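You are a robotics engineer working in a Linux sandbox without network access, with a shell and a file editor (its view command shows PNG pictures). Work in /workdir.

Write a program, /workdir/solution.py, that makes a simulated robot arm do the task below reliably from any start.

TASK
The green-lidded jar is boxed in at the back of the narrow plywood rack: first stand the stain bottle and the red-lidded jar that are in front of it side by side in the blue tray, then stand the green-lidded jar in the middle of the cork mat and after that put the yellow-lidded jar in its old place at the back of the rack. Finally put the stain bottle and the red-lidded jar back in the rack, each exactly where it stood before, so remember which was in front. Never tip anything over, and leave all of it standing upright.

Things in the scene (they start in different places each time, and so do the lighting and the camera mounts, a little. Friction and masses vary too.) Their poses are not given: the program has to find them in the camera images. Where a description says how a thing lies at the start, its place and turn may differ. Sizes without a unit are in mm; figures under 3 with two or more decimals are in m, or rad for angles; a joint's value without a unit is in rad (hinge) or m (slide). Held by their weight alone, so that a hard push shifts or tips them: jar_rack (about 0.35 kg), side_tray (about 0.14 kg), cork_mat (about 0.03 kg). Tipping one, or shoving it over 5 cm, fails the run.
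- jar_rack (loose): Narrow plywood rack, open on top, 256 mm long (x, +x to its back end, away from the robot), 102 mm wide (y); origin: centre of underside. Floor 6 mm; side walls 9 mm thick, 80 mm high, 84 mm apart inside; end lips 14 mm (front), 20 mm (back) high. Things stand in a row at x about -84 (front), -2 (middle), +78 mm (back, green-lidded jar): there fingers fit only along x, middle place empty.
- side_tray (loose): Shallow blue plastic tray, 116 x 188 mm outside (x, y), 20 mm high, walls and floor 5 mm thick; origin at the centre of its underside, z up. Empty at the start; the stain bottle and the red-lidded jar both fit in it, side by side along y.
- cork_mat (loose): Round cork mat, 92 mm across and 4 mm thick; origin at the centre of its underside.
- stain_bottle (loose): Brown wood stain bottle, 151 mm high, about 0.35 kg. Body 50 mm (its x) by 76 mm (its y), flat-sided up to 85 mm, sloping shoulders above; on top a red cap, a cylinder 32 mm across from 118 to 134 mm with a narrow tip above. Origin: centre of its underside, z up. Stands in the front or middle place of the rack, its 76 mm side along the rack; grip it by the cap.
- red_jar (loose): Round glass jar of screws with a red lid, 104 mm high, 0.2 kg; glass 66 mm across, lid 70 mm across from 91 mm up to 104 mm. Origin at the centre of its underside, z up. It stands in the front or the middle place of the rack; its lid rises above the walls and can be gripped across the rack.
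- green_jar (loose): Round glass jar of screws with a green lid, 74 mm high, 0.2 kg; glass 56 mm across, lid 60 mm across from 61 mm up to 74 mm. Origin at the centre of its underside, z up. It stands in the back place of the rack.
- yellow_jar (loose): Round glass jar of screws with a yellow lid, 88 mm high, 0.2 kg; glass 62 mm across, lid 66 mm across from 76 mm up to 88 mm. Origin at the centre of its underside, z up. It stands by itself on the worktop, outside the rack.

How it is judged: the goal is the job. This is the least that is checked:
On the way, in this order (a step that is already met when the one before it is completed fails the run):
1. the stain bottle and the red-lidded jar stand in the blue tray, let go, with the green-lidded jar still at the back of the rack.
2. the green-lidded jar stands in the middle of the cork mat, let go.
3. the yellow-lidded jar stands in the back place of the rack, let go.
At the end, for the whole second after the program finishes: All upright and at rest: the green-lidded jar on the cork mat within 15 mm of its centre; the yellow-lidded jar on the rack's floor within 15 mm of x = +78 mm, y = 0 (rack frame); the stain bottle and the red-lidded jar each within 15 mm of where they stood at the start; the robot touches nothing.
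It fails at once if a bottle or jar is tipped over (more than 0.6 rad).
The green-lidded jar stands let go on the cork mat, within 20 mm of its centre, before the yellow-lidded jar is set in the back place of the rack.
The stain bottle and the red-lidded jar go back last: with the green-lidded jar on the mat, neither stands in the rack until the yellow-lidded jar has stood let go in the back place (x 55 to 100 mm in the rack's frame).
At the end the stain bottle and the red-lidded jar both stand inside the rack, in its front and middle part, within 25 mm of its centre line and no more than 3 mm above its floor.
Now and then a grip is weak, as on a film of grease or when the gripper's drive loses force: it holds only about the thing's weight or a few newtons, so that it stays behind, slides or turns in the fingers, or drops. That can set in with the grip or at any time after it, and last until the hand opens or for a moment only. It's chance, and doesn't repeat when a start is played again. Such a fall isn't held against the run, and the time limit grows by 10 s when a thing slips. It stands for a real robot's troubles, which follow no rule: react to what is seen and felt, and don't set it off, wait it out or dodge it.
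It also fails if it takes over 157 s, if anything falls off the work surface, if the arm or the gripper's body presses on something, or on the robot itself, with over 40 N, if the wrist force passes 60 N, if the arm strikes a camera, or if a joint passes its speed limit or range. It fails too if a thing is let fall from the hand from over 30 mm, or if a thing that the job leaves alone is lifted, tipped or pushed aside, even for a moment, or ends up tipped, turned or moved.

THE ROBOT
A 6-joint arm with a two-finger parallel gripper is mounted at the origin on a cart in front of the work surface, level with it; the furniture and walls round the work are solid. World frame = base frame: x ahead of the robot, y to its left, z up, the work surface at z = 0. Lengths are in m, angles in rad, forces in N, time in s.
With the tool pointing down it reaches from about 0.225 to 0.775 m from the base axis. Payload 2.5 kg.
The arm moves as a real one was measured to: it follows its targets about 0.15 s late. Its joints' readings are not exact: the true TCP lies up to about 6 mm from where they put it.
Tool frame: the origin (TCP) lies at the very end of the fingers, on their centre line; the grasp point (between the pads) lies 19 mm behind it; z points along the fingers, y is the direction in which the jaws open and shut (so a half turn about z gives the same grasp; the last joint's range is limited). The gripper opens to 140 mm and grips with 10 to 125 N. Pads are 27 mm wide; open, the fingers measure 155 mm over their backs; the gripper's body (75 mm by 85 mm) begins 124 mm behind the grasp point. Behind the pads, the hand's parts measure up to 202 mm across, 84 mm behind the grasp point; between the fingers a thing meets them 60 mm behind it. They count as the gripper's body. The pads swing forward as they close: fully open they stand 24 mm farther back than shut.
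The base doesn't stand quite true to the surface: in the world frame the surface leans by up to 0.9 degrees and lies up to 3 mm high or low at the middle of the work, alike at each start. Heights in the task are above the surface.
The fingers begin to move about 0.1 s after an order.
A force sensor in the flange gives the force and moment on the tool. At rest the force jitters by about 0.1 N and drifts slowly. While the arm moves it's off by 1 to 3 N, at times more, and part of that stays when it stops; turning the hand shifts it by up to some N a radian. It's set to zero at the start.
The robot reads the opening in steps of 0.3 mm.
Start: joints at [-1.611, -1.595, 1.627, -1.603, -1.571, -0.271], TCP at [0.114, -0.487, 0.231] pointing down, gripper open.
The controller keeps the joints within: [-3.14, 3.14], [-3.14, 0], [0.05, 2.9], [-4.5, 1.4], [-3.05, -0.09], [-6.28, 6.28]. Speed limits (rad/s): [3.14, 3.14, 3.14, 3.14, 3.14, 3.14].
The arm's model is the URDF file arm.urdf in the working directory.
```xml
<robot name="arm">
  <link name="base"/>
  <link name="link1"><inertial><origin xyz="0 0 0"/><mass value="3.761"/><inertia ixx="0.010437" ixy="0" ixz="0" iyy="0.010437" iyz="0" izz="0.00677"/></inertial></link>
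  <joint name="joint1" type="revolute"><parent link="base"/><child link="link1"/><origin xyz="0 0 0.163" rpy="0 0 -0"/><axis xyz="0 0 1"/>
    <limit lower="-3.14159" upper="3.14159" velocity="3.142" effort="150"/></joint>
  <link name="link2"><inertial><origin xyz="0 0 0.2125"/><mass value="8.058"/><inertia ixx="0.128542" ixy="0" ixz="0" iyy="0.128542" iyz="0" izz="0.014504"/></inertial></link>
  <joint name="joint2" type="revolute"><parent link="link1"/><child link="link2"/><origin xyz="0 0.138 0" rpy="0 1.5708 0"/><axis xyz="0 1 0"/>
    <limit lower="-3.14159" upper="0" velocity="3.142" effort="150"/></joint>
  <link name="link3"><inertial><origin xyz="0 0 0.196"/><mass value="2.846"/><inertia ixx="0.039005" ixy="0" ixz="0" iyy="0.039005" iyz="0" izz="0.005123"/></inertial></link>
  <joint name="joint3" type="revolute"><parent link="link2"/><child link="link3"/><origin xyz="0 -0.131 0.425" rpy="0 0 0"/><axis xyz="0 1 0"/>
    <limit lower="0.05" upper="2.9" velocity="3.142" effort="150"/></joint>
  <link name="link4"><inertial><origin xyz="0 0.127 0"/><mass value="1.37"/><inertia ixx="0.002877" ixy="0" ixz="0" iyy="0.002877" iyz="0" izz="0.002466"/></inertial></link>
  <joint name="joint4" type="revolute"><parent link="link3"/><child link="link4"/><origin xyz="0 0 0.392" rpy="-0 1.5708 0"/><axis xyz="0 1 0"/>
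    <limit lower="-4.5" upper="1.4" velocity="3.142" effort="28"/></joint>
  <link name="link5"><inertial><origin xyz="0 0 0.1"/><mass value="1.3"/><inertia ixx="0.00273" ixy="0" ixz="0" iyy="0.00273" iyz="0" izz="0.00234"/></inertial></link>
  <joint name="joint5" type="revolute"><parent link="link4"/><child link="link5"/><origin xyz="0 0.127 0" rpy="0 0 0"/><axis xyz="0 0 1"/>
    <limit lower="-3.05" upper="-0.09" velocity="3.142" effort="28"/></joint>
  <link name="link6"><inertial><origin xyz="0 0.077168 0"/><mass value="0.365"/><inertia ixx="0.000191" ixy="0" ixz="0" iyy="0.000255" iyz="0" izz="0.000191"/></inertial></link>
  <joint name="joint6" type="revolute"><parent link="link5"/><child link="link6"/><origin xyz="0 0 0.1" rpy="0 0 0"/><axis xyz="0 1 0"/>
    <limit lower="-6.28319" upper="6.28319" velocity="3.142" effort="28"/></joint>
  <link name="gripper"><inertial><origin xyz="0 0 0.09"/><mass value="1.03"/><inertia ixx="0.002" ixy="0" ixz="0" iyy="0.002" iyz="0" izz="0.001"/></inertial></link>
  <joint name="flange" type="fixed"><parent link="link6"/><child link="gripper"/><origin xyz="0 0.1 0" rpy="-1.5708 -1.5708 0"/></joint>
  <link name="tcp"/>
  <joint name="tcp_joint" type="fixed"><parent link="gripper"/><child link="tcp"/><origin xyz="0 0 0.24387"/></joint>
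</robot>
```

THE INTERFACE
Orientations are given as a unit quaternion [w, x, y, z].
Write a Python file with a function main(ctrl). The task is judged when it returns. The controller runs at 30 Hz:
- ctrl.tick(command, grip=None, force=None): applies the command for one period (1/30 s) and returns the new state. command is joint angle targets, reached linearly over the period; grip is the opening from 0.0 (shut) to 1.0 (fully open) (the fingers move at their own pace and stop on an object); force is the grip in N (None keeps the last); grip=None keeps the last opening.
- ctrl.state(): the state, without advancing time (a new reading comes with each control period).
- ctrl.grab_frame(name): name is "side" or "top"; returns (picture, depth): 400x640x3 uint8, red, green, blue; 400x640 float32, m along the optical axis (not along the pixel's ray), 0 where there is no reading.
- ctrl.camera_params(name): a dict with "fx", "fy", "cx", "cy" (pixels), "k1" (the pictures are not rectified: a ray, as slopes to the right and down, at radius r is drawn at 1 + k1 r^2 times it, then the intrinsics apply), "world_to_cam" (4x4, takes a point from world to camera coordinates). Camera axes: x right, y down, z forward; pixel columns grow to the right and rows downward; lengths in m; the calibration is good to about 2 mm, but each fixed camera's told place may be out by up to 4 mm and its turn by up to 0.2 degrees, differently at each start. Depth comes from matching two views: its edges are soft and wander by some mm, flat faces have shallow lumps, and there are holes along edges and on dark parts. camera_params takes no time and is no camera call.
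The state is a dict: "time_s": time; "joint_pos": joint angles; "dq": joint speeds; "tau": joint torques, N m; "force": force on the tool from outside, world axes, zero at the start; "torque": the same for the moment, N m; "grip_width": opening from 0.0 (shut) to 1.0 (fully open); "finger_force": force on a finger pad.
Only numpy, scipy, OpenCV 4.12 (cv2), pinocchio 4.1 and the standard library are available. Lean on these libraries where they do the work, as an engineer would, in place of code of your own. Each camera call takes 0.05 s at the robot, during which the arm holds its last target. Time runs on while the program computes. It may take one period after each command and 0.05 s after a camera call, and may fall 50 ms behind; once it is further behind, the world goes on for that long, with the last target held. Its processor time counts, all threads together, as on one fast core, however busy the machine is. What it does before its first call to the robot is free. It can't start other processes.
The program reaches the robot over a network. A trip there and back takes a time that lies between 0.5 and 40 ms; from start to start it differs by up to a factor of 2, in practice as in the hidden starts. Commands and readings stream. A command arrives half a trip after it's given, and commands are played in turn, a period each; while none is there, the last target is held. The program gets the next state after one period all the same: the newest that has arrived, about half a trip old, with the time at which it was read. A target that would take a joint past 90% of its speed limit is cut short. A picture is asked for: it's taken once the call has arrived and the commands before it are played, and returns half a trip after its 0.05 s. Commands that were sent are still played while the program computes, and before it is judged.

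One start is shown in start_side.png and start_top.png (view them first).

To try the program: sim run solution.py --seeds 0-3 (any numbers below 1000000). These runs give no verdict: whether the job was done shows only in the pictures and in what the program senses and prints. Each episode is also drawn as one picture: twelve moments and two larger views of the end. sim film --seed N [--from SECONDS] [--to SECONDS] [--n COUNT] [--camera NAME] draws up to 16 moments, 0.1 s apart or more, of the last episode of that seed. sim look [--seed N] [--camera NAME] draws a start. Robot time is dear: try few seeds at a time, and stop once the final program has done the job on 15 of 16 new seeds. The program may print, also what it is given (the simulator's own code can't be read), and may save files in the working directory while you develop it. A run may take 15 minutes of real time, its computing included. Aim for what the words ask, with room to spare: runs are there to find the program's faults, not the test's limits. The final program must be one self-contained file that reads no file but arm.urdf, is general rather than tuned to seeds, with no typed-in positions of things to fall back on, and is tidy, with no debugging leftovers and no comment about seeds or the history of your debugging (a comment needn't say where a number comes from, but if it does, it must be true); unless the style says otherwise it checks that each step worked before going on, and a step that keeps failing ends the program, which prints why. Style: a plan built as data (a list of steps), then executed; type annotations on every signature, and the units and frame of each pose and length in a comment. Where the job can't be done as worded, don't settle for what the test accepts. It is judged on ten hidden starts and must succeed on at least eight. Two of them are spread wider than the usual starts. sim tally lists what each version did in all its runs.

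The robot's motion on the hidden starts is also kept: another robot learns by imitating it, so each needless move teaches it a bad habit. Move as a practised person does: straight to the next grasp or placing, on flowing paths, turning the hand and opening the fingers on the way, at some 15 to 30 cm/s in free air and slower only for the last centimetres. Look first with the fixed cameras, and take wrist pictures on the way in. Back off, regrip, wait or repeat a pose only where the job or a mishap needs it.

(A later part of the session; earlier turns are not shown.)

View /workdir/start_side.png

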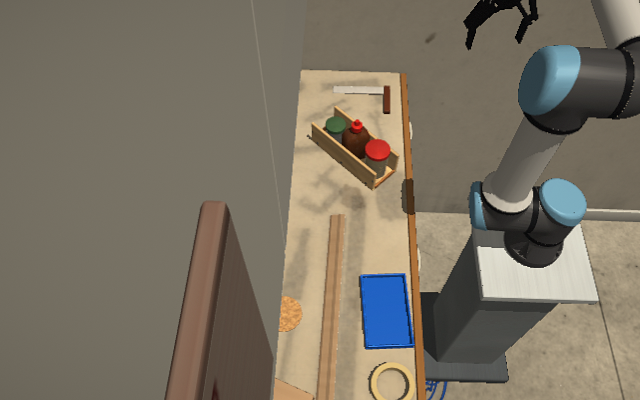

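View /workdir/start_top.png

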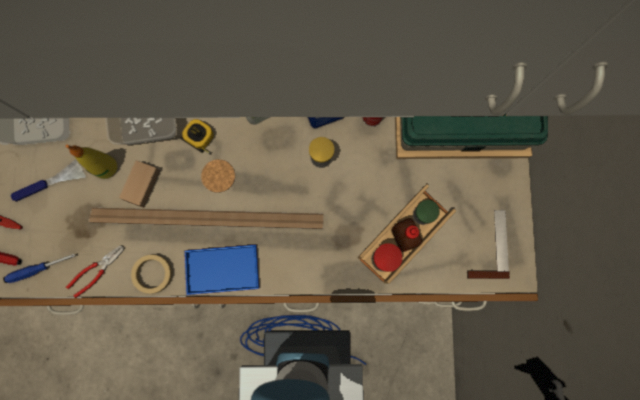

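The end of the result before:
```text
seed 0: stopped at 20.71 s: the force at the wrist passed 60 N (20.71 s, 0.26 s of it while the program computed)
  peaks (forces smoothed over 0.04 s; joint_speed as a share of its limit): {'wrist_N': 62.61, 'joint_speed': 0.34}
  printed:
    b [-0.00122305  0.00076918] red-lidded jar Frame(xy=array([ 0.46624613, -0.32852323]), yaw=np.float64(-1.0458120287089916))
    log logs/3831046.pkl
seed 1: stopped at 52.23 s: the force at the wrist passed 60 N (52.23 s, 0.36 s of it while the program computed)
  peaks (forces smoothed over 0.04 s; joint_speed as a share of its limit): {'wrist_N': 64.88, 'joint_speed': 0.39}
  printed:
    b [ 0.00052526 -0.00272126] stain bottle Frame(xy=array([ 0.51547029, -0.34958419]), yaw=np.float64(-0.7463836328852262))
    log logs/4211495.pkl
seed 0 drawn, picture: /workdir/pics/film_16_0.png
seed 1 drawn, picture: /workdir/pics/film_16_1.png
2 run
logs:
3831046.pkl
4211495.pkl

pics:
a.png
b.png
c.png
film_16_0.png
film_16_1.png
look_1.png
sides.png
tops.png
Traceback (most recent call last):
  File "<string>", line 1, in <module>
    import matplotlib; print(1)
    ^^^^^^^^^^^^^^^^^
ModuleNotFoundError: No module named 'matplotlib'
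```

```bash
cd /workdir; cat > lg.py <<'E'
import pickle,sys,numpy as np,pinocchio as pin
np.set_printoptions(precision=2,suppress=True,linewidth=200,sign=' ')
m=pin.buildModelFromUrdf("arm.urdf");D=m.createData();F=m.getFrameId("tcp")
def fk(q): pin.framesForwardKinematics(m,D,np.array(q)); return D.oMf[F].translation*1e3
def show(L,a,b,st=1):
    M=dict(L['marks'])
    for k in range(a,min(b,len(L['rows']))):
        if k in M: print("--",M[k])
        if (k-a)%st: continue
        q,g,f,s=L['rows'][k]; c=fk(q); p=fk(s['joint_pos'])
        print(k,f"{s['time_s']:.2f} z {c[2]:.1f} {p[2]:.1f} exy {c[0]-p[0]:.1f} {c[1]-p[1]:.1f} g {g*140:.1f} {s['grip_width']*140:.1f} ff {s['finger_force']:.2f} F",s['force'],"T",s['torque'])
if __name__=="__main__":
    L=pickle.load(open(sys.argv[1],"rb"))
    if len(sys.argv)==2: print(L['marks'],len(L['rows']))
    else: show(L,*map(int,sys.argv[2:]))
E
python3 lg.py logs/3831046.pkl;python3 lg.py logs/4211495.pkl; python3 lg.py logs/3831046.pkl 90 350
```

View /workdir/pics/film_16_1.png

```text
[(0, 'go red-lidded jar'), (78, 'close red-lidded jar'), (123, 'carry red-lidded jar'), (214, 'down red-lidded jar'), (239, 'open red-lidded jar'), (250, 'go stain bottle'), (344, 'close stain bottle'), (389, 'carry stain bottle'), (477, 'down stain bottle'), (515, 'open stain bottle'), (526, 'go green-lidded jar')] 600
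[(0, 'go stain bottle'), (81, 'close stain bottle'), (126, 'carry stain bottle'), (213, 'down stain bottle'), (238, 'open stain bottle'), (249, 'go red-lidded jar'), (342, 'close red-lidded jar'), (387, 'carry red-lidded jar'), (486, 'down red-lidded jar'), (512, 'open red-lidded jar'), (523, 'go green-lidded jar'), (614, 'close green-lidded jar'), (659, 'carry green-lidded jar'), (737, 'down green-lidded jar'), (762, 'open green-lidded jar'), (773, 'go yellow-lidded jar'), (858, 'close yellow-lidded jar'), (903, 'carry yellow-lidded jar'), (1011, 'down yellow-lidded jar'), (1033, 'open yellow-lidded jar'), (1044, 'go red-lidded jar'), (1135, 'close red-lidded jar'), (1180, 'carry red-lidded jar'), (1280, 'down red-lidded jar'), (1302, 'open red-lidded jar'), (1313, 'go stain bottle'), (1406, 'close stain bottle'), (1451, 'carry stain bottle')] 1522
90 3.56 z 88.4 88.4 exy 0.0 -0.0 g 88.0 91.2 ff 0.00 F [-1.97  0.18 -0.15] T [ 0.03  0.07  0.01]
91 3.59 z 88.4 88.4 exy -0.0 0.0 g 87.0 90.4 ff 0.00 F [-1.96  0.31 -0.29] T [ 0.03  0.06  0.01]
92 3.62 z 88.4 88.4 exy -0.0 0.0 g 86.0 89.3 ff 0.00 F [-1.89  0.23 -0.24] T [ 0.03  0.07  0.01]
93 3.66 z 88.4 88.4 exy 0.0 -0.0 g 85.0 88.4 ff 0.00 F [-1.87  0.11 -0.32] T [ 0.03  0.06  0.01]
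94 3.69 z 88.4 88.4 exy 0.0 -0.0 g 84.0 87.3 ff 0.00 F [-1.87  0.18 -0.35] T [ 0.02  0.07  0.01]
95 3.73 z 88.4 88.4 exy -0.0 0.0 g 83.0 86.2 ff 0.00 F [-2.15  0.14 -0.29] T [ 0.03  0.06  0.  ]
96 3.76 z 88.4 88.4 exy -0.0 0.0 g 82.0 85.4 ff 0.00 F [-1.95  0.18 -0.33] T [ 0.02  0.07 -0.01]
97 3.79 z 88.4 88.4 exy -0.0 0.0 g 81.0 84.3 ff 0.00 F [-1.85  0.21 -0.23] T [ 0.03  0.05  0.  ]
98 3.83 z 88.4 88.4 exy -0.0 0.0 g 80.0 83.4 ff 0.00 F [-2.11  0.14 -0.3 ] T [ 0.03  0.07 -0.  ]
99 3.86 z 88.4 88.4 exy -0.0 0.0 g 79.0 82.3 ff 0.00 F [-1.93  0.13 -0.17] T [ 0.03  0.06  0.01]
100 3.89 z 88.4 88.4 exy 0.0 -0.0 g 78.0 81.5 ff 0.00 F [-1.9   0.24 -0.37] T [ 0.03  0.06  0.01]
101 3.92 z 88.4 88.4 exy 0.0 -0.0 g 77.0 80.4 ff 0.00 F [-1.97  0.19 -0.32] T [ 0.02  0.07 -0.  ]
102 3.96 z 88.4 88.4 exy -0.0 0.0 g 76.0 79.2 ff 0.00 F [-1.79  0.09 -0.18] T [ 0.02  0.06  0.02]
103 3.99 z 88.4 88.4 exy 0.0 -0.0 g 75.0 78.4 ff 0.00 F [-1.83  0.39 -0.24] T [ 0.03  0.07  0.02]
104 4.03 z 88.4 88.4 exy -0.0 0.0 g 74.0 77.3 ff 0.00 F [-1.95  0.21 -0.25] T [ 0.03  0.06 -0.  ]
105 4.06 z 88.4 88.4 exy -0.0 0.0 g 73.0 76.4 ff 0.00 F [-1.9   0.27 -0.16] T [ 0.03  0.06  0.  ]
106 4.09 z 88.4 88.4 exy -0.0 0.0 g 72.0 75.3 ff 0.00 F [-1.95  0.38 -0.27] T [ 0.03  0.07  0.02]
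107 4.12 z 88.4 88.4 exy -0.0 0.0 g 71.0 74.2 ff 0.00 F [-1.96  0.21 -0.18] T [ 0.02  0.06  0.01]
108 4.16 z 88.4 88.4 exy -0.0 -0.0 g 70.0 73.4 ff 0.46 F [-0.65  0.25  0.85] T [ 0.22 -0.28  0.01]
109 4.19 z 88.4 88.4 exy -0.1 -0.0 g 69.0 72.3 ff 0.08 F [-1.35  0.25  0.41] T [ 0.05 -0.06  0.01]
110 4.22 z 88.4 88.4 exy -0.1 -0.0 g 68.0 71.4 ff 0.11 F [-1.    0.26  0.57] T [ 0.07 -0.09  0.01]
111 4.26 z 88.4 88.4 exy -0.1 -0.0 g 67.0 70.3 ff 0.11 F [-0.74  0.22  0.53] T [ 0.08 -0.08  0.01]
112 4.29 z 88.4 88.4 exy -0.1 -0.0 g 66.0 69.5 ff 6.70 F [-1.69  1.53  5.46] T [ 0.42  0.04  0.01]
113 4.33 z 88.4 88.6 exy -0.2 0.1 g 65.0 68.9 ff 17.57 F [-2.85  1.54  6.98] T [ 0.48  0.34  0.01]
114 4.36 z 88.4 88.7 exy -0.2 0.1 g 0.0 68.4 ff 28.59 F [-3.11  1.74  8.28] T [ 0.54  0.49 -0.  ]
115 4.39 z 88.4 88.8 exy -0.2 0.1 g 0.0 68.1 ff 29.57 F [-3.04  1.83  5.76] T [ 0.58  0.4   0.01]
116 4.42 z 88.4 88.8 exy -0.2 0.1 g 0.0 68.1 ff 29.56 F [-3.08  1.96  6.04] T [ 0.58  0.41  0.03]
117 4.46 z 88.4 88.8 exy -0.2 0.1 g 0.0 68.1 ff 29.57 F [-3.02  1.87  6.  ] T [ 0.57  0.41  0.01]
118 4.49 z 88.4 88.8 exy -0.2 0.1 g 0.0 68.1 ff 29.57 F [-3.11  1.96  5.74] T [ 0.56  0.4   0.02]
119 4.53 z 88.4 88.8 exy -0.2 0.1 g 0.0 68.1 ff 29.57 F [-3.02  2.06  5.96] T [ 0.57  0.39 -0.  ]
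120 4.56 z 88.4 88.8 exy -0.2 0.1 g 0.0 68.1 ff 29.57 F [-2.85  2.    5.9 ] T [ 0.58  0.39  0.  ]
121 4.59 z 88.4 88.8 exy -0.2 0.1 g 0.0 68.1 ff 29.57 F [-2.86  1.94  5.84] T [ 0.56  0.39 -0.  ]
122 4.62 z 88.4 88.8 exy -0.2 0.1 g 0.0 68.1 ff 29.57 F [-3.13  1.77  5.87] T [ 0.56  0.39  0.01]
-- carry red-lidded jar
123 4.66 z 88.4 88.8 exy -0.2 0.1 g 0.0 68.1 ff 29.57 F [-3.    1.86  6.04] T [ 0.57  0.39  0.  ]
124 4.69 z 88.6 88.8 exy -0.2 0.1 g 0.0 68.1 ff 29.57 F [-3.06  1.85  5.9 ] T [ 0.56  0.37  0.  ]
125 4.72 z 89.3 88.8 exy -0.2 0.1 g 0.0 68.1 ff 29.57 F [-2.79  1.86  5.54] T [ 0.55  0.37  0.01]
126 4.76 z 90.6 88.8 exy -0.2 0.1 g 0.0 68.1 ff 29.77 F [-2.69  1.49  4.12] T [ 0.49  0.29  0.  ]
127 4.79 z 92.8 88.9 exy -0.1 0.0 g 0.0 68.1 ff 30.40 F [-2.08  0.78 -0.17] T [ 0.29  0.03  0.02]
128 4.83 z 95.6 89.0 exy -0.0 -0.0 g 0.0 68.1 ff 30.86 F [-2.06  0.16 -4.04] T [ 0.01  0.08  0.01]
129 4.86 z 99.0 89.6 exy 0.1 -0.1 g 0.0 68.1 ff 30.86 F [-1.87 -0.27 -4.05] T [ 0.03  0.08  0.01]
130 4.89 z 102.8 90.7 exy 0.2 -0.2 g 0.0 68.1 ff 30.87 F [-1.88  0.19 -3.69] T [ 0.05  0.08  0.01]
131 4.92 z 107.3 92.4 exy 0.2 -0.2 g 0.0 68.1 ff 30.87 F [-1.71  0.53 -3.48] T [ 0.04  0.08  0.02]
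132 4.96 z 112.7 94.6 exy 0.2 -0.1 g 0.0 68.1 ff 30.87 F [-2.12  0.24 -3.67] T [ 0.01  0.09 -0.  ]
133 4.99 z 119.0 97.5 exy 0.2 -0.1 g 0.0 68.1 ff 30.87 F [-1.1   0.06 -3.6 ] T [ 0.04  0.07  0.01]
134 5.03 z 126.2 100.9 exy 0.1 -0.1 g 0.0 68.1 ff 30.87 F [-1.68  0.01 -4.13] T [ 0.02  0.07  0.  ]
135 5.06 z 134.2 105.1 exy 0.1 -0.1 g 0.0 68.1 ff 30.87 F [-1.79 -0.77 -4.66] T [ 0.02  0.05 -0.  ]
136 5.09 z 142.9 109.9 exy 0.1 -0.0 g 0.0 68.1 ff 30.87 F [-2.79  0.36 -5.33] T [ 0.02  0.08  0.01]
137 5.12 z 152.1 115.6 exy 0.1 0.0 g 0.0 68.1 ff 30.87 F [-4.   -0.09 -5.11] T [ 0.03  0.06  0.01]
138 5.16 z 161.3 122.0 exy -0.0 0.1 g 0.0 68.1 ff 30.88 F [-4.05 -0.98 -6.06] T [ 0.02  0.1   0.01]
139 5.19 z 170.1 129.2 exy -0.1 0.2 g 0.0 68.1 ff 30.88 F [-2.74 -2.11 -4.14] T [ 0.01  0.07 -0.  ]
140 5.22 z 178.2 137.1 exy -0.2 0.3 g 0.0 68.1 ff 30.87 F [-0.3  -1.4  -3.35] T [ 0.02  0.05  0.01]
141 5.26 z 185.5 145.3 exy -0.3 0.5 g 0.0 68.1 ff 30.87 F [-1.54 -1.23 -2.49] T [ 0.01  0.06  0.01]
142 5.29 z 191.9 153.7 exy -0.3 0.9 g 0.0 68.1 ff 30.87 F [-1.03 -0.85 -3.39] T [ 0.03  0.06  0.01]
143 5.33 z 197.4 162.0 exy -0.4 1.6 g 0.0 68.1 ff 30.87 F [-2.55  0.24 -4.09] T [ 0.01  0.09  0.02]
144 5.36 z 201.9 170.0 exy -0.4 2.5 g 0.0 68.1 ff 30.87 F [-2.01  0.29 -1.31] T [ 0.    0.06 -0.  ]
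145 5.39 z 205.4 177.4 exy -0.4 3.9 g 0.0 68.1 ff 30.87 F [-2.48  0.93 -2.97] T [-0.03  0.05  0.01]
146 5.42 z 207.9 184.1 exy -0.4 5.6 g 0.0 68.1 ff 30.87 F [-2.54 -0.08 -2.31] T [-0.07  0.07  0.  ]
147 5.46 z 209.7 190.1 exy -0.3 7.7 g 0.0 68.1 ff 30.87 F [-2.95 -0.55 -1.18] T [-0.07  0.07  0.  ]
148 5.49 z 210.6 195.2 exy -0.2 10.1 g 0.0 68.1 ff 30.87 F [-2.28 -1.28 -0.79] T [-0.08  0.07  0.  ]
149 5.53 z 210.7 199.5 exy -0.1 13.0 g 0.0 68.1 ff 30.87 F [-2.14 -1.18 -0.46] T [-0.11  0.06  0.  ]
150 5.56 z 210.2 202.8 exy -0.0 16.2 g 0.0 68.1 ff 30.87 F [-1.88 -0.49 -0.49] T [-0.14  0.09  0.02]
151 5.59 z 209.1 205.3 exy 0.1 19.7 g 0.0 68.1 ff 30.88 F [-3.24 -0.3  -0.97] T [-0.15  0.09  0.  ]
152 5.62 z 207.6 207.0 exy 0.2 23.3 g 0.0 68.1 ff 30.88 F [-2.61 -0.65 -1.77] T [-0.17  0.08 -0.  ]
153 5.66 z 205.7 208.0 exy 0.3 27.0 g 0.0 68.1 ff 30.88 F [-1.53 -0.84 -1.28] T [-0.18  0.06  0.  ]
154 5.69 z 203.5 208.2 exy 0.3 30.7 g 0.0 68.1 ff 30.88 F [-1.68 -1.19 -0.48] T [-0.18  0.09  0.  ]
155 5.72 z 201.3 207.9 exy 0.3 34.2 g 0.0 68.1 ff 30.88 F [-0.61 -2.38 -0.46] T [-0.2   0.04  0.  ]
156 5.76 z 199.0 207.0 exy 0.4 37.0 g 0.0 68.1 ff 30.88 F [-1.94 -1.98 -1.71] T [-0.15  0.08  0.01]
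157 5.79 z 196.7 205.7 exy 0.4 39.1 g 0.0 68.1 ff 30.88 F [-1.39 -2.4  -1.36] T [-0.13  0.06  0.01]
158 5.83 z 194.4 204.1 exy 0.4 40.5 g 0.0 68.1 ff 30.88 F [-1.27 -1.98 -1.75] T [-0.1   0.08  0.  ]
159 5.86 z 192.1 202.3 exy 0.4 41.5 g 0.0 68.1 ff 30.88 F [-1.6  -1.55 -2.29] T [-0.07  0.05  0.01]
160 5.89 z 189.8 200.3 exy 0.3 42.1 g 0.0 68.1 ff 30.88 F [-1.62 -2.37 -1.1 ] T [-0.04  0.04  0.  ]
161 5.92 z 187.5 198.2 exy 0.3 42.4 g 0.0 68.1 ff 30.88 F [-0.47 -0.19 -0.29] T [-0.01  0.05  0.  ]
162 5.96 z 185.2 196.0 exy 0.3 42.6 g 0.0 68.1 ff 30.88 F [-0.38 -0.02 -1.43] T [-0.01  0.04 -0.  ]
163 5.99 z 183.0 193.8 exy 0.3 42.8 g 0.0 68.1 ff 30.87 F [ 0.17  1.17 -1.76] T [ 0.02  0.05  0.01]
164 6.03 z 180.7 191.6 exy 0.2 42.8 g 0.0 68.1 ff 30.87 F [-1.61  0.79 -1.06] T [ 0.03  0.07  0.02]
165 6.06 z 178.4 189.3 exy 0.2 42.8 g 0.0 68.1 ff 30.87 F [-0.4   0.39 -2.66] T [ 0.03  0.04  0.01]
166 6.09 z 176.1 187.1 exy 0.2 42.8 g 0.0 68.1 ff 30.87 F [-0.53  0.99 -2.93] T [ 0.03  0.03 -0.  ]
167 6.12 z 173.9 184.8 exy 0.2 42.8 g 0.0 68.1 ff 30.87 F [-1.6   0.58 -2.37] T [ 0.01  0.04  0.01]
168 6.16 z 171.6 182.5 exy 0.2 42.8 g 0.0 68.1 ff 30.87 F [-2.5   0.18 -1.96] T [ 0.04  0.05  0.01]
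169 6.19 z 169.3 180.3 exy 0.2 42.7 g 0.0 68.1 ff 30.87 F [-1.47 -1.42 -1.91] T [ 0.01  0.03 -0.01]
170 6.22 z 167.1 178.0 exy 0.2 42.7 g 0.0 68.1 ff 30.87 F [-2.53 -2.03 -2.04] T [ 0.01  0.03 -0.  ]
171 6.26 z 164.8 175.7 exy 0.2 42.7 g 0.0 68.1 ff 30.87 F [-2.81 -1.35 -2.01] T [ 0.03  0.02 -0.  ]
172 6.29 z 162.5 173.4 exy 0.2 42.7 g 0.0 68.1 ff 30.87 F [-2.51 -1.63 -1.36] T [ 0.04  0.02  0.01]
173 6.33 z 160.3 171.2 exy 0.2 42.7 g 0.0 68.1 ff 30.87 F [-2.27 -1.   -0.56] T [ 0.02  0.03  0.01]
174 6.36 z 158.0 168.9 exy 0.2 42.8 g 0.0 68.1 ff 30.87 F [-0.88 -0.69 -2.46] T [ 0.02  0.02 -0.01]
175 6.39 z 155.7 166.6 exy 0.2 42.8 g 0.0 68.1 ff 30.87 F [-0.69 -0.48 -3.13] T [ 0.01  0.    0.  ]
176 6.42 z 153.4 164.4 exy 0.2 42.8 g 0.0 68.1 ff 30.87 F [-2.06 -0.1  -3.82] T [ 0.03  0.01  0.01]
177 6.46 z 151.2 162.1 exy 0.2 42.9 g 0.0 68.1 ff 30.87 F [-0.61 -0.42 -3.36] T [ 0.02  0.01 -0.  ]
178 6.49 z 148.9 159.8 exy 0.2 42.9 g 0.0 68.1 ff 30.87 F [-2.09 -0.03 -4.23] T [ 0.03 -0.01 -0.01]
179 6.53 z 146.6 157.5 exy 0.2 43.0 g 0.0 68.1 ff 30.87 F [-1.34 -2.14 -2.92] T [ 0.01 -0.01 -0.02]
180 6.56 z 144.3 155.3 exy 0.2 43.1 g 0.0 68.1 ff 30.87 F [-2.88 -2.51 -2.99] T [ 0.02  0.    0.01]
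181 6.59 z 142.0 153.0 exy 0.2 43.2 g 0.0 68.1 ff 30.87 F [-0.66 -1.14 -3.83] T [ 0.02 -0.01 -0.01]
182 6.62 z 139.7 150.7 exy 0.2 43.2 g 0.0 68.1 ff 30.87 F [-0.53 -0.23 -2.3 ] T [ 0.02 -0.01 -0.  ]
183 6.66 z 137.4 148.4 exy 0.2 43.3 g 0.0 68.1 ff 30.87 F [ 2.8   0.03 -2.66] T [ 0.04 -0.03  0.01]
184 6.69 z 135.1 146.1 exy 0.2 43.4 g 0.0 68.1 ff 30.87 F [ 3.54 -0.05 -1.8 ] T [ 0.02 -0.04  0.  ]
185 6.72 z 132.8 143.8 exy 0.2 43.5 g 0.0 68.1 ff 30.87 F [ 1.46 -0.59 -1.69] T [ 0.02 -0.03 -0.01]
186 6.76 z 130.5 141.5 exy 0.2 43.2 g 0.0 68.1 ff 30.87 F [-0.04 -0.8  -2.14] T [ 0.04 -0.01  0.  ]
187 6.79 z 128.4 139.3 exy 0.1 42.3 g 0.0 68.1 ff 30.87 F [ 0.23 -1.04 -3.08] T [ 0.02 -0.01 -0.01]
188 6.83 z 126.2 137.0 exy 0.1 40.7 g 0.0 68.1 ff 30.87 F [ 2.31 -0.75 -2.36] T [ 0.06 -0.05 -0.01]
189 6.86 z 124.0 134.7 exy 0.1 38.2 g 0.0 68.1 ff 30.87 F [ 1.63 -0.32 -0.93] T [ 0.12 -0.04 -0.01]
190 6.89 z 121.5 132.5 exy 0.1 35.0 g 0.0 68.1 ff 30.87 F [ 0.78 -0.2  -0.43] T [ 0.15 -0.03  0.01]
191 6.92 z 118.7 130.3 exy 0.1 31.2 g 0.0 68.1 ff 30.87 F [-0.72  1.13 -1.14] T [ 0.18 -0.03 -0.  ]
192 6.96 z 115.4 128.0 exy 0.0 27.0 g 0.0 68.1 ff 30.87 F [-0.08  0.18 -1.9 ] T [ 0.2  -0.03 -0.  ]
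193 6.99 z 111.8 125.7 exy 0.0 22.6 g 0.0 68.1 ff 30.87 F [ 1.26  0.56 -1.97] T [ 0.24 -0.02  0.  ]
194 7.03 z 108.2 123.1 exy 0.0 18.3 g 0.0 68.1 ff 30.87 F [ 0.98  0.01 -2.23] T [ 0.23 -0.02 -0.  ]
195 7.06 z 105.0 120.3 exy 0.0 14.2 g 0.0 68.1 ff 30.87 F [ 0.27  0.93 -1.31] T [ 0.27 -0.03  0.01]
196 7.09 z 102.4 117.3 exy 0.0 10.7 g 0.0 68.1 ff 30.87 F [ 0.16  1.69 -1.39] T [ 0.26 -0.04 -0.  ]
197 7.12 z 100.3 114.1 exy 0.0 7.9 g 0.0 68.1 ff 30.87 F [ 0.27  1.53 -1.06] T [ 0.23 -0.05  0.01]
198 7.16 z 98.3 111.0 exy 0.1 5.7 g 0.0 68.1 ff 30.87 F [ 1.45  1.88 -0.89] T [ 0.19 -0.04 -0.  ]
199 7.19 z 96.3 108.0 exy 0.2 4.1 g 0.0 68.1 ff 30.87 F [ 0.95  1.07 -2.13] T [ 0.17 -0.04  0.  ]
200 7.22 z 94.4 105.3 exy 0.2 3.0 g 0.0 68.1 ff 30.87 F [ 1.12  0.63 -3.06] T [ 0.12 -0.04 -0.  ]
201 7.26 z 92.9 102.8 exy 0.2 2.2 g 0.0 68.1 ff 30.87 F [ 0.84  0.74 -3.38] T [ 0.09 -0.04  0.  ]
202 7.29 z 91.8 100.5 exy 0.2 1.6 g 0.0 68.1 ff 30.87 F [ 0.36 -0.33 -3.23] T [ 0.07 -0.04 -0.  ]
203 7.33 z 91.4 98.3 exy 0.2 1.1 g 0.0 68.1 ff 30.87 F [ 1.53 -0.07 -2.95] T [ 0.04 -0.04 -0.01]
204 7.36 z 91.2 96.4 exy 0.2 0.8 g 0.0 68.1 ff 30.87 F [ 1.09 -0.23 -2.58] T [ 0.04 -0.03 -0.01]
205 7.39 z 91.2 94.9 exy 0.3 0.5 g 0.0 68.1 ff 30.87 F [ 0.73  0.14 -1.99] T [ 0.05 -0.05  0.01]
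206 7.42 z 91.2 93.7 exy 0.2 0.3 g 0.0 68.1 ff 30.87 F [ 0.48  0.07 -3.11] T [ 0.04 -0.06  0.01]
207 7.46 z 91.2 92.8 exy 0.2 0.2 g 0.0 68.1 ff 30.87 F [ 0.93  0.05 -3.12] T [ 0.02 -0.03 -0.  ]
208 7.49 z 91.2 92.1 exy 0.3 0.1 g 0.0 68.1 ff 30.87 F [ 1.16 -0.08 -2.57] T [ 0.03 -0.03  0.01]
209 7.53 z 91.2 91.7 exy 0.3 0.1 g 0.0 68.1 ff 30.87 F [ 1.44  0.06 -2.8 ] T [ 0.02 -0.05  0.01]
210 7.56 z 91.2 91.5 exy 0.2 0.1 g 0.0 68.1 ff 30.87 F [ 1.53  0.08 -2.7 ] T [ 0.04 -0.06  0.01]
211 7.59 z 91.2 91.3 exy 0.2 0.0 g 0.0 68.1 ff 30.87 F [ 1.41  0.05 -2.74] T [ 0.04 -0.06  0.02]
212 7.62 z 91.2 91.2 exy 0.2 0.0 g 0.0 68.1 ff 30.87 F [ 1.34  0.13 -3.01] T [ 0.04 -0.06 -0.  ]
213 7.66 z 91.2 91.1 exy 0.2 0.0 g 0.0 68.1 ff 30.87 F [ 1.45  0.18 -2.7 ] T [ 0.04 -0.07  0.  ]
-- down red-lidded jar
214 7.69 z 90.7 91.1 exy 0.2 0.0 g 0.0 68.1 ff 30.87 F [ 1.62  0.31 -2.6 ] T [ 0.04 -0.07  0.01]
215 7.72 z 90.2 91.0 exy 0.2 -0.0 g 0.0 68.1 ff 30.87 F [ 1.28  0.11 -2.65] T [ 0.04 -0.06  0.01]
216 7.76 z 89.7 91.0 exy 0.2 -0.0 g 0.0 68.1 ff 30.87 F [ 1.5   0.34 -2.45] T [ 0.04 -0.06  0.01]
217 7.79 z 89.2 90.8 exy 0.1 -0.0 g 0.0 68.1 ff 30.87 F [ 1.59  0.44 -2.56] T [ 0.04 -0.07  0.01]
218 7.83 z 88.7 90.5 exy 0.1 -0.0 g 0.0 68.1 ff 30.87 F [ 1.48  0.25 -2.65] T [ 0.04 -0.05 -0.  ]
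219 7.86 z 88.2 90.2 exy 0.1 -0.0 g 0.0 68.1 ff 30.87 F [ 1.73  0.03 -2.03] T [ 0.03 -0.07  0.  ]
220 7.89 z 87.7 89.8 exy 0.1 -0.0 g 0.0 68.1 ff 30.87 F [ 1.69  0.27 -2.21] T [ 0.04 -0.06 -0.  ]
221 7.92 z 87.2 89.3 exy 0.2 -0.0 g 0.0 68.1 ff 30.87 F [ 1.37  0.51 -2.15] T [ 0.03 -0.06  0.  ]
222 7.96 z 86.7 88.9 exy 0.2 -0.0 g 0.0 68.1 ff 30.87 F [ 1.05 -0.02 -2.55] T [ 0.02 -0.04 -0.  ]
223 7.99 z 86.2 88.4 exy 0.2 -0.0 g 0.0 68.1 ff 30.87 F [ 0.68 -0.51 -2.53] T [ 0.02 -0.05  0.01]
224 8.03 z 85.7 87.9 exy 0.2 -0.0 g 0.0 68.1 ff 30.87 F [ 1.13 -0.08 -2.71] T [ 0.03 -0.05 -0.  ]
225 8.06 z 85.2 87.4 exy 0.2 -0.0 g 0.0 68.1 ff 30.87 F [ 1.39  0.21 -2.65] T [ 0.04 -0.06  0.01]
226 8.09 z 84.7 86.9 exy 0.2 -0.0 g 0.0 68.1 ff 30.87 F [ 1.16  0.41 -2.13] T [ 0.04 -0.07 -0.  ]
227 8.12 z 84.2 86.4 exy 0.2 -0.0 g 0.0 68.1 ff 30.87 F [ 0.91  0.17 -2.23] T [ 0.05 -0.06  0.  ]
228 8.16 z 83.7 85.9 exy 0.2 -0.0 g 0.0 68.1 ff 30.87 F [ 0.89 -0.07 -2.41] T [ 0.03 -0.05  0.01]
229 8.19 z 83.2 85.4 exy 0.2 -0.0 g 0.0 68.1 ff 30.87 F [ 1.08  0.23 -2.16] T [ 0.03 -0.05 -0.01]
230 8.22 z 82.7 85.0 exy 0.1 0.0 g 0.0 68.1 ff 31.47 F [-0.39 -1.62  7.04] T [-0.46  0.33 -0.01]
231 8.26 z 82.7 84.8 exy -0.2 0.1 g 0.0 68.1 ff 32.09 F [-2.24 -1.14 15.25] T [-0.27  1.2  -0.02]
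232 8.29 z 82.7 84.7 exy -0.5 0.1 g 0.0 68.1 ff 32.57 F [-4.02 -0.82 22.02] T [-0.26  1.76 -0.02]
233 8.32 z 82.7 84.7 exy -0.7 0.1 g 0.0 68.1 ff 32.95 F [-5.27 -1.47 27.16] T [-0.26  2.13 -0.03]
234 8.36 z 82.7 84.6 exy -0.9 0.1 g 0.0 68.1 ff 33.16 F [-5.96 -1.35 29.91] T [-0.25  2.41 -0.03]
235 8.39 z 82.7 84.6 exy -1.1 0.1 g 0.0 68.1 ff 33.29 F [-6.42 -0.93 31.79] T [-0.25  2.59 -0.05]
236 8.43 z 82.7 84.6 exy -1.1 0.1 g 0.0 68.1 ff 33.37 F [-6.56 -0.82 32.74] T [-0.24  2.69 -0.05]
237 8.46 z 82.7 84.6 exy -1.2 0.1 g 0.0 68.1 ff 33.41 F [-6.68 -0.62 33.45] T [-0.25  2.75 -0.05]
238 8.49 z 82.7 84.6 exy -1.2 0.1 g 0.0 68.1 ff 33.44 F [-6.6  -0.74 33.78] T [-0.24  2.81 -0.05]
-- open red-lidded jar
239 8.53 z 82.7 84.6 exy -1.2 0.1 g 100.0 68.1 ff 33.47 F [-6.93 -0.65 34.06] T [-0.25  2.84 -0.04]
240 8.56 z 82.7 84.6 exy -1.3 0.1 g 100.0 68.1 ff 33.48 F [-6.68 -0.6  34.38] T [-0.24  2.85 -0.05]
241 8.59 z 82.7 84.6 exy -1.3 0.1 g 100.0 68.1 ff 33.49 F [-6.84 -0.64 34.35] T [-0.26  2.88 -0.05]
242 8.62 z 82.7 84.4 exy -1.2 0.1 g 100.0 70.3 ff 0.11 F [ 1.58 -0.86  1.47] T [ 0.06 -0.2  -0.01]
243 8.66 z 82.7 83.6 exy -0.5 0.0 g 100.0 78.1 ff 0.00 F [ 0.29 -1.17 -0.81] T [ 0.03  0.04  0.01]
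244 8.69 z 82.7 83.0 exy -0.1 -0.0 g 100.0 86.2 ff 0.00 F [ 0.38 -0.23 -0.16] T [ 0.03  0.   -0.  ]
245 8.72 z 82.7 82.8 exy -0.0 -0.0 g 100.0 94.6 ff 0.00 F [ 0.96 -0.1   0.28] T [ 0.03 -0.02  0.  ]
246 8.76 z 82.7 82.8 exy -0.0 -0.0 g 100.0 99.3 ff 0.00 F [ 1.07  0.1   0.11] T [ 0.01 -0.03  0.  ]
247 8.79 z 82.7 82.7 exy -0.0 -0.0 g 100.0 99.9 ff 0.00 F [ 0.99 -0.09 -0.01] T [ 0.03 -0.03 -0.01]
248 8.82 z 82.7 82.7 exy -0.0 0.0 g 100.0 99.9 ff 0.00 F [ 0.79 -0.05 -0.08] T [ 0.03 -0.03  0.01]
249 8.86 z 82.7 82.7 exy -0.0 0.0 g 100.0 99.9 ff 0.00 F [ 0.85 -0.1  -0.15] T [ 0.03 -0.03  0.01]
-- go stain bottle
250 8.89 z 82.7 82.7 exy -0.0 0.0 g 62.0 99.9 ff 0.00 F [ 0.77 -0.05  0.11] T [ 0.03 -0.03  0.01]
251 8.93 z 82.9 82.7 exy 0.0 -0.0 g 62.0 99.9 ff 0.00 F [ 0.81 -0.08  0.18] T [ 0.02 -0.02 -0.  ]
252 8.96 z 83.6 82.7 exy -0.0 -0.0 g 62.0 99.9 ff 0.00 F [ 1.   -0.11  0.03] T [ 0.02 -0.03 -0.01]
253 8.99 z 84.9 82.7 exy 0.0 -0.0 g 62.0 97.6 ff 0.00 F [ 0.85 -0.16  0.04] T [ 0.02 -0.05  0.01]
254 9.03 z 87.1 82.8 exy 0.1 -0.0 g 62.0 90.1 ff 0.00 F [ 0.73 -0.27 -0.3 ] T [ 0.01 -0.03 -0.01]
255 9.06 z 89.9 83.2 exy 0.1 -0.0 g 62.0 81.7 ff 0.00 F [ 0.26 -0.34 -0.68] T [ 0.01 -0.03  0.  ]
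256 9.09 z 93.2 83.9 exy 0.1 -0.1 g 62.0 73.4 ff 0.00 F [ 0.16 -0.61 -0.57] T [ 0.02 -0.02 -0.01]
257 9.12 z 96.9 85.2 exy 0.0 -0.1 g 62.0 68.1 ff 32.31 F [ 1.75  0.77 -2.33] T [ 0.16 -0.28  0.01]
258 9.16 z 101.2 86.8 exy 0.2 -0.3 g 62.0 68.1 ff 32.26 F [ 1.37  0.21 -3.3 ] T [ 0.06 -0.04 -0.  ]
259 9.19 z 106.1 89.0 exy 0.3 -0.7 g 62.0 68.1 ff 32.26 F [ 1.09 -1.3  -3.5 ] T [ 0.02 -0.02 -0.01]
260 9.22 z 111.2 91.7 exy 0.4 -1.5 g 62.0 68.1 ff 32.26 F [ 0.14 -0.36 -4.29] T [ 0.04 -0.02 -0.01]
261 9.26 z 115.7 95.0 exy 0.5 -2.9 g 62.0 68.1 ff 32.26 F [ 1.02 -0.06 -3.02] T [ 0.07 -0.03 -0.01]
262 9.29 z 119.4 98.8 exy 0.6 -4.7 g 62.0 68.1 ff 32.26 F [ 1.61 -0.15 -4.08] T [ 0.09 -0.05  0.01]
263 9.32 z 122.5 102.9 exy 0.7 -7.1 g 62.0 68.1 ff 32.25 F [ 1.53  0.69 -3.08] T [ 0.12 -0.02  0.  ]
264 9.36 z 124.9 107.2 exy 0.9 -9.9 g 62.0 68.1 ff 32.25 F [ 1.51  1.43 -2.7 ] T [ 0.17 -0.05  0.01]
265 9.39 z 126.9 111.3 exy 1.1 -13.3 g 62.0 68.1 ff 32.25 F [-0.39  0.42 -1.87] T [ 0.17 -0.02  0.  ]
266 9.43 z 128.4 115.0 exy 1.3 -17.2 g 62.0 68.1 ff 32.25 F [ 0.6   1.1  -0.91] T [ 0.19  0.    0.01]
267 9.46 z 129.7 118.3 exy 1.7 -21.4 g 62.0 68.1 ff 32.25 F [ 0.69  0.35 -1.41] T [ 0.21 -0.03  0.01]
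268 9.49 z 130.8 121.2 exy 2.0 -25.7 g 62.0 68.1 ff 32.26 F [-0.11  1.45 -1.79] T [ 0.26 -0.02 -0.  ]
269 9.53 z 131.9 123.6 exy 2.3 -30.0 g 62.0 68.1 ff 32.26 F [ 0.72  1.66 -2.66] T [ 0.25 -0.01  0.  ]
270 9.56 z 133.0 125.6 exy 2.7 -33.9 g 62.0 68.1 ff 32.26 F [ 1.15  1.07 -2.59] T [ 0.25 -0.01  0.  ]
271 9.59 z 134.2 127.4 exy 2.9 -37.1 g 62.0 68.1 ff 32.26 F [ 2.5   0.72 -1.28] T [ 0.26 -0.02  0.01]
272 9.62 z 135.4 128.9 exy 3.1 -39.6 g 62.0 68.1 ff 32.26 F [ 2.96  1.16 -1.69] T [ 0.22 -0.01  0.01]
273 9.66 z 136.5 130.3 exy 3.2 -41.3 g 62.0 68.1 ff 32.26 F [ 1.85 -0.6  -1.6 ] T [ 0.16 -0.02 -0.  ]
274 9.69 z 137.7 131.6 exy 3.3 -42.5 g 62.0 68.1 ff 32.26 F [ 1.54  0.16 -2.74] T [ 0.13 -0.02 -0.01]
275 9.72 z 138.9 132.9 exy 3.3 -43.2 g 62.0 68.1 ff 32.26 F [ 0.36  0.32 -3.9 ] T [ 0.09 -0.05  0.01]
276 9.76 z 140.0 134.1 exy 3.3 -43.7 g 62.0 68.1 ff 32.26 F [ 1.55  0.32 -2.39] T [ 0.07 -0.02  0.  ]
277 9.79 z 141.2 135.3 exy 3.3 -44.0 g 62.0 68.1 ff 32.26 F [-0.18  1.1  -2.36] T [ 0.07 -0.03  0.  ]
278 9.82 z 142.3 136.5 exy 3.2 -44.2 g 62.0 68.1 ff 32.26 F [ 1.59  0.59 -2.87] T [ 0.06 -0.03  0.01]
279 9.86 z 143.5 137.7 exy 3.2 -44.3 g 62.0 68.1 ff 32.27 F [-0.68 -0.3  -2.61] T [ 0.05 -0.01 -0.  ]
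280 9.89 z 144.6 138.8 exy 3.2 -44.3 g 62.0 68.1 ff 32.27 F [-1.37  0.18 -3.  ] T [ 0.02 -0.02 -0.  ]
281 9.93 z 145.8 140.0 exy 3.2 -44.4 g 62.0 68.1 ff 32.27 F [-0.01  1.03 -3.8 ] T [ 0.03 -0.02 -0.01]
282 9.96 z 146.9 141.2 exy 3.2 -44.4 g 62.0 68.1 ff 32.27 F [-1.35  0.24 -4.06] T [ 0.01 -0.02  0.01]
283 9.99 z 148.1 142.3 exy 3.2 -44.4 g 62.0 68.1 ff 32.27 F [-1.5   2.76 -4.19] T [ 0.04  0.01 -0.01]
284 10.03 z 149.2 143.4 exy 3.2 -44.4 g 62.0 68.1 ff 32.27 F [-0.15  2.96 -5.19] T [ 0.05 -0.01  0.01]
285 10.06 z 150.4 144.6 exy 3.2 -44.3 g 62.0 68.1 ff 32.27 F [ 0.67  2.27 -2.53] T [ 0.04 -0.03  0.01]
286 10.09 z 151.5 145.8 exy 3.2 -44.3 g 62.0 68.1 ff 32.27 F [ 1.1   0.44 -2.34] T [ 0.04 -0.02  0.  ]
287 10.12 z 152.7 146.9 exy 3.2 -44.3 g 62.0 68.1 ff 32.27 F [ 0.71  1.47 -4.03] T [ 0.04 -0.02  0.02]
288 10.16 z 153.8 148.1 exy 3.2 -44.3 g 62.0 68.1 ff 32.27 F [-1.11  2.13 -4.49] T [ 0.03  0.    0.01]
289 10.19 z 155.0 149.2 exy 3.2 -44.3 g 62.0 68.1 ff 32.27 F [-1.19  2.44 -2.13] T [ 0.03  0.02 -0.01]
290 10.22 z 156.1 150.4 exy 3.2 -44.3 g 62.0 68.1 ff 32.27 F [-2.6   1.79 -2.15] T [ 0.03  0.   -0.  ]
291 10.26 z 157.3 151.6 exy 3.2 -44.3 g 62.0 68.1 ff 32.27 F [-2.53  0.73 -4.02] T [ 0.03  0.02 -0.  ]
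292 10.29 z 158.4 152.7 exy 3.2 -44.3 g 62.0 68.1 ff 32.27 F [-0.55 -0.09 -1.98] T [ 0.05  0.02  0.  ]
293 10.32 z 159.6 153.9 exy 3.2 -44.3 g 62.0 68.1 ff 32.27 F [ 0.51  0.17 -2.8 ] T [ 0.05  0.01  0.01]
294 10.36 z 160.7 155.0 exy 3.2 -44.3 g 62.0 68.1 ff 32.27 F [-0.55 -1.14 -3.  ] T [ 0.02  0.02 -0.  ]
295 10.39 z 161.9 156.2 exy 3.2 -44.4 g 62.0 68.1 ff 32.27 F [-0.61  1.08 -3.48] T [ 0.05  0.03  0.  ]
296 10.43 z 163.0 157.3 exy 3.2 -44.4 g 62.0 68.1 ff 32.27 F [-0.32  0.78 -2.3 ] T [ 0.05  0.01  0.02]
297 10.46 z 164.2 158.5 exy 3.2 -44.4 g 62.0 68.1 ff 32.27 F [-0.36  1.   -4.15] T [ 0.04  0.03  0.  ]
298 10.49 z 165.3 159.6 exy 3.2 -44.5 g 62.0 68.1 ff 32.27 F [-0.29 -0.98 -2.61] T [ 0.04  0.04  0.  ]
299 10.53 z 166.5 160.8 exy 3.2 -44.5 g 62.0 68.1 ff 32.27 F [-1.09 -0.35 -1.49] T [ 0.02  0.06 -0.01]
300 10.56 z 167.6 161.9 exy 3.2 -44.6 g 62.0 68.1 ff 32.27 F [-0.03  0.2  -2.48] T [ 0.05  0.02  0.01]
301 10.59 z 168.8 163.1 exy 3.2 -44.6 g 62.0 68.1 ff 32.27 F [-1.08  0.67 -1.85] T [ 0.06  0.04  0.01]
302 10.62 z 170.0 164.3 exy 3.2 -44.7 g 62.0 68.1 ff 32.27 F [ 0.25 -0.9  -2.34] T [ 0.04  0.03 -0.  ]
303 10.66 z 171.1 165.4 exy 3.3 -44.7 g 62.0 68.1 ff 32.27 F [ 0.15 -1.36 -1.62] T [ 0.04  0.04  0.  ]
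304 10.69 z 172.3 166.6 exy 3.3 -44.8 g 62.0 68.1 ff 32.27 F [ 0.47 -0.34 -0.71] T [ 0.06  0.06  0.02]
305 10.72 z 173.4 167.7 exy 3.3 -44.8 g 62.0 68.1 ff 32.27 F [-0.27 -0.29 -2.01] T [ 0.04  0.04  0.02]
306 10.76 z 174.5 168.9 exy 3.3 -44.9 g 62.0 68.1 ff 32.27 F [-3.09 -1.02 -0.59] T [ 0.05  0.06  0.01]
307 10.79 z 175.4 170.1 exy 3.3 -44.8 g 62.0 68.1 ff 32.27 F [-4.39 -2.09 -1.88] T [ 0.02  0.05  0.01]
308 10.82 z 176.0 171.2 exy 3.2 -44.4 g 62.0 68.1 ff 32.27 F [-2.18 -1.75 -3.  ] T [ 0.03  0.06  0.01]
309 10.86 z 176.3 172.3 exy 3.1 -43.2 g 62.0 68.1 ff 32.27 F [-2.87 -0.9  -3.01] T [ 0.03  0.06  0.01]
310 10.89 z 176.3 173.3 exy 3.0 -41.3 g 62.0 68.1 ff 32.27 F [-0.53 -0.95 -2.6 ] T [-0.01  0.04  0.  ]
311 10.93 z 175.9 174.2 exy 2.8 -38.7 g 62.0 68.1 ff 32.27 F [-1.26 -1.94 -3.15] T [-0.05  0.08  0.  ]
312 10.96 z 175.1 174.9 exy 2.5 -35.6 g 62.0 68.1 ff 32.37 F [-0.69  3.3  -1.51] T [ 1.25  0.22  0.01]
313 10.99 z 173.7 175.3 exy 2.2 -32.2 g 62.0 68.1 ff 32.32 F [-0.8   3.43 -1.61] T [ 1.57 -0.32  0.01]
314 11.03 z 171.7 175.3 exy 1.9 -28.3 g 62.0 68.1 ff 32.34 F [-1.02  1.66 -0.09] T [ 1.31 -0.08  0.01]
315 11.06 z 169.0 175.1 exy 1.6 -24.2 g 62.0 68.1 ff 32.36 F [-0.89  2.64 -0.21] T [ 1.01 -0.02  0.  ]
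316 11.09 z 165.5 174.5 exy 1.4 -20.2 g 62.0 68.1 ff 32.36 F [-1.67 -0.16 -1.04] T [ 0.76  0.08  0.01]
317 11.12 z 161.0 173.3 exy 1.2 -16.5 g 62.0 68.1 ff 32.33 F [-2.98  0.14 -0.59] T [ 0.45  0.14  0.02]
318 11.16 z 155.7 171.6 exy 0.9 -13.0 g 62.0 68.1 ff 32.33 F [-3.25  1.16 -1.98] T [ 0.21  0.13  0.02]
319 11.19 z 150.1 169.3 exy 0.7 -9.8 g 62.0 68.1 ff 32.33 F [-3.53  1.11 -1.29] T [ 0.27  0.24  0.01]
320 11.22 z 144.7 166.2 exy 0.6 -7.2 g 62.0 68.1 ff 32.37 F [-2.87  1.44  0.02] T [ 0.52  0.39 -0.  ]
321 11.26 z 140.1 162.4 exy 0.5 -5.2 g 62.0 68.1 ff 32.40 F [-3.98  0.56  0.61] T [ 0.68  0.54  0.  ]
322 11.29 z 136.3 158.0 exy 0.3 -3.6 g 62.0 68.1 ff 32.40 F [-4.02  0.74 -0.19] T [ 0.61  0.47  0.01]
323 11.32 z 133.3 153.4 exy 0.3 -2.5 g 62.0 68.1 ff 32.37 F [-4.18  0.1  -1.41] T [ 0.39  0.32  0.01]
324 11.36 z 131.0 148.8 exy 0.2 -1.7 g 62.0 68.1 ff 32.41 F [-3.04  0.   -0.57] T [ 0.31  0.29  0.  ]
325 11.39 z 128.9 144.5 exy 0.2 -1.3 g 62.0 68.1 ff 32.59 F [-3.99  2.9   1.65] T [ 1.2   0.81  0.  ]
326 11.43 z 126.9 140.8 exy 0.3 -1.1 g 62.0 68.1 ff 32.68 F [-4.15  2.77  0.72] T [ 1.53  0.96 -0.01]
327 11.46 z 125.0 137.4 exy 0.3 -0.9 g 62.0 68.1 ff 32.66 F [-3.48  3.12  1.4 ] T [ 1.39  0.91 -0.02]
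328 11.49 z 123.2 134.4 exy 0.3 -0.8 g 62.0 68.1 ff 32.64 F [-4.38  3.93  0.37] T [ 1.34  0.9  -0.  ]
329 11.53 z 122.0 131.7 exy 0.3 -0.7 g 62.0 68.1 ff 32.64 F [-4.38  3.51  1.42] T [ 1.34  0.89  0.01]
330 11.56 z 121.3 129.4 exy 0.2 -0.6 g 62.0 68.1 ff 32.63 F [-4.39  3.14  2.22] T [ 1.27  0.84  0.01]
331 11.59 z 121.0 127.2 exy 0.2 -0.6 g 62.0 68.1 ff 32.62 F [-4.12  3.7   2.04] T [ 1.24  0.82  0.01]
332 11.62 z 120.9 125.4 exy 0.2 -0.5 g 62.0 68.1 ff 32.63 F [-4.46  2.99  2.32] T [ 1.26  0.84 -0.  ]
333 11.66 z 120.9 124.0 exy 0.3 -0.5 g 62.0 68.1 ff 32.62 F [-3.79  2.81  2.16] T [ 1.23  0.82  0.01]
334 11.69 z 120.9 122.9 exy 0.3 -0.5 g 62.0 68.1 ff 32.41 F [-3.75  2.15 -0.76] T [ 1.13  0.73 -0.  ]
335 11.72 z 120.9 122.0 exy 0.3 -0.6 g 62.0 68.1 ff 32.41 F [-3.24  2.63 -0.84] T [ 1.18  0.74  0.  ]
336 11.76 z 120.9 121.5 exy 0.3 -0.6 g 62.0 68.1 ff 32.41 F [-3.52  2.64 -0.9 ] T [ 1.19  0.77  0.01]
337 11.79 z 120.9 121.1 exy 0.3 -0.6 g 62.0 68.1 ff 32.41 F [-3.45  2.91 -1.26] T [ 1.21  0.79  0.  ]
338 11.82 z 120.9 120.9 exy 0.3 -0.6 g 62.0 68.1 ff 32.41 F [-3.58  3.02 -0.75] T [ 1.22  0.79 -0.  ]
339 11.86 z 120.9 120.8 exy 0.3 -0.6 g 62.0 68.1 ff 32.41 F [-3.58  3.12 -0.77] T [ 1.23  0.79  0.  ]
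340 11.89 z 120.9 120.7 exy 0.3 -0.6 g 62.0 68.1 ff 32.41 F [-3.07  2.81 -1.15] T [ 1.22  0.8   0.02]
341 11.93 z 120.9 120.7 exy 0.3 -0.6 g 62.0 68.1 ff 32.42 F [-3.44  3.   -0.83] T [ 1.25  0.8   0.01]
342 11.96 z 120.9 120.6 exy 0.3 -0.6 g 62.0 68.1 ff 32.41 F [-3.13  3.14 -0.96] T [ 1.23  0.81  0.01]
343 11.99 z 120.9 120.6 exy 0.3 -0.6 g 62.0 68.1 ff 32.41 F [-3.24  3.24 -0.82] T [ 1.24  0.81  0.  ]
-- close stain bottle
344 12.17 z 120.9 120.6 exy 0.3 -0.6 g 62.0 68.1 ff 32.42 F [-3.38  3.12 -0.99] T [ 1.24  0.81 -0.01]
345 12.20 z 120.9 120.6 exy 0.3 -0.6 g 61.0 68.1 ff 32.42 F [-3.24  3.15 -0.87] T [ 1.25  0.82  0.01]
346 12.23 z 120.9 120.6 exy 0.3 -0.6 g 60.0 68.1 ff 32.42 F [-3.31  3.27 -0.94] T [ 1.25  0.8  -0.  ]
347 12.27 z 120.9 120.6 exy 0.3 -0.6 g 59.0 68.1 ff 32.42 F [-3.44  2.85 -0.94] T [ 1.25  0.81  0.  ]
348 12.30 z 120.9 120.6 exy 0.3 -0.6 g 58.0 68.1 ff 32.42 F [-3.44  3.24 -1.06] T [ 1.24  0.82 -0.  ]
349 12.33 z 120.9 120.6 exy 0.3 -0.6 g 57.0 68.1 ff 32.42 F [-3.21  3.26 -0.78] T [ 1.25  0.82  0.01]
```

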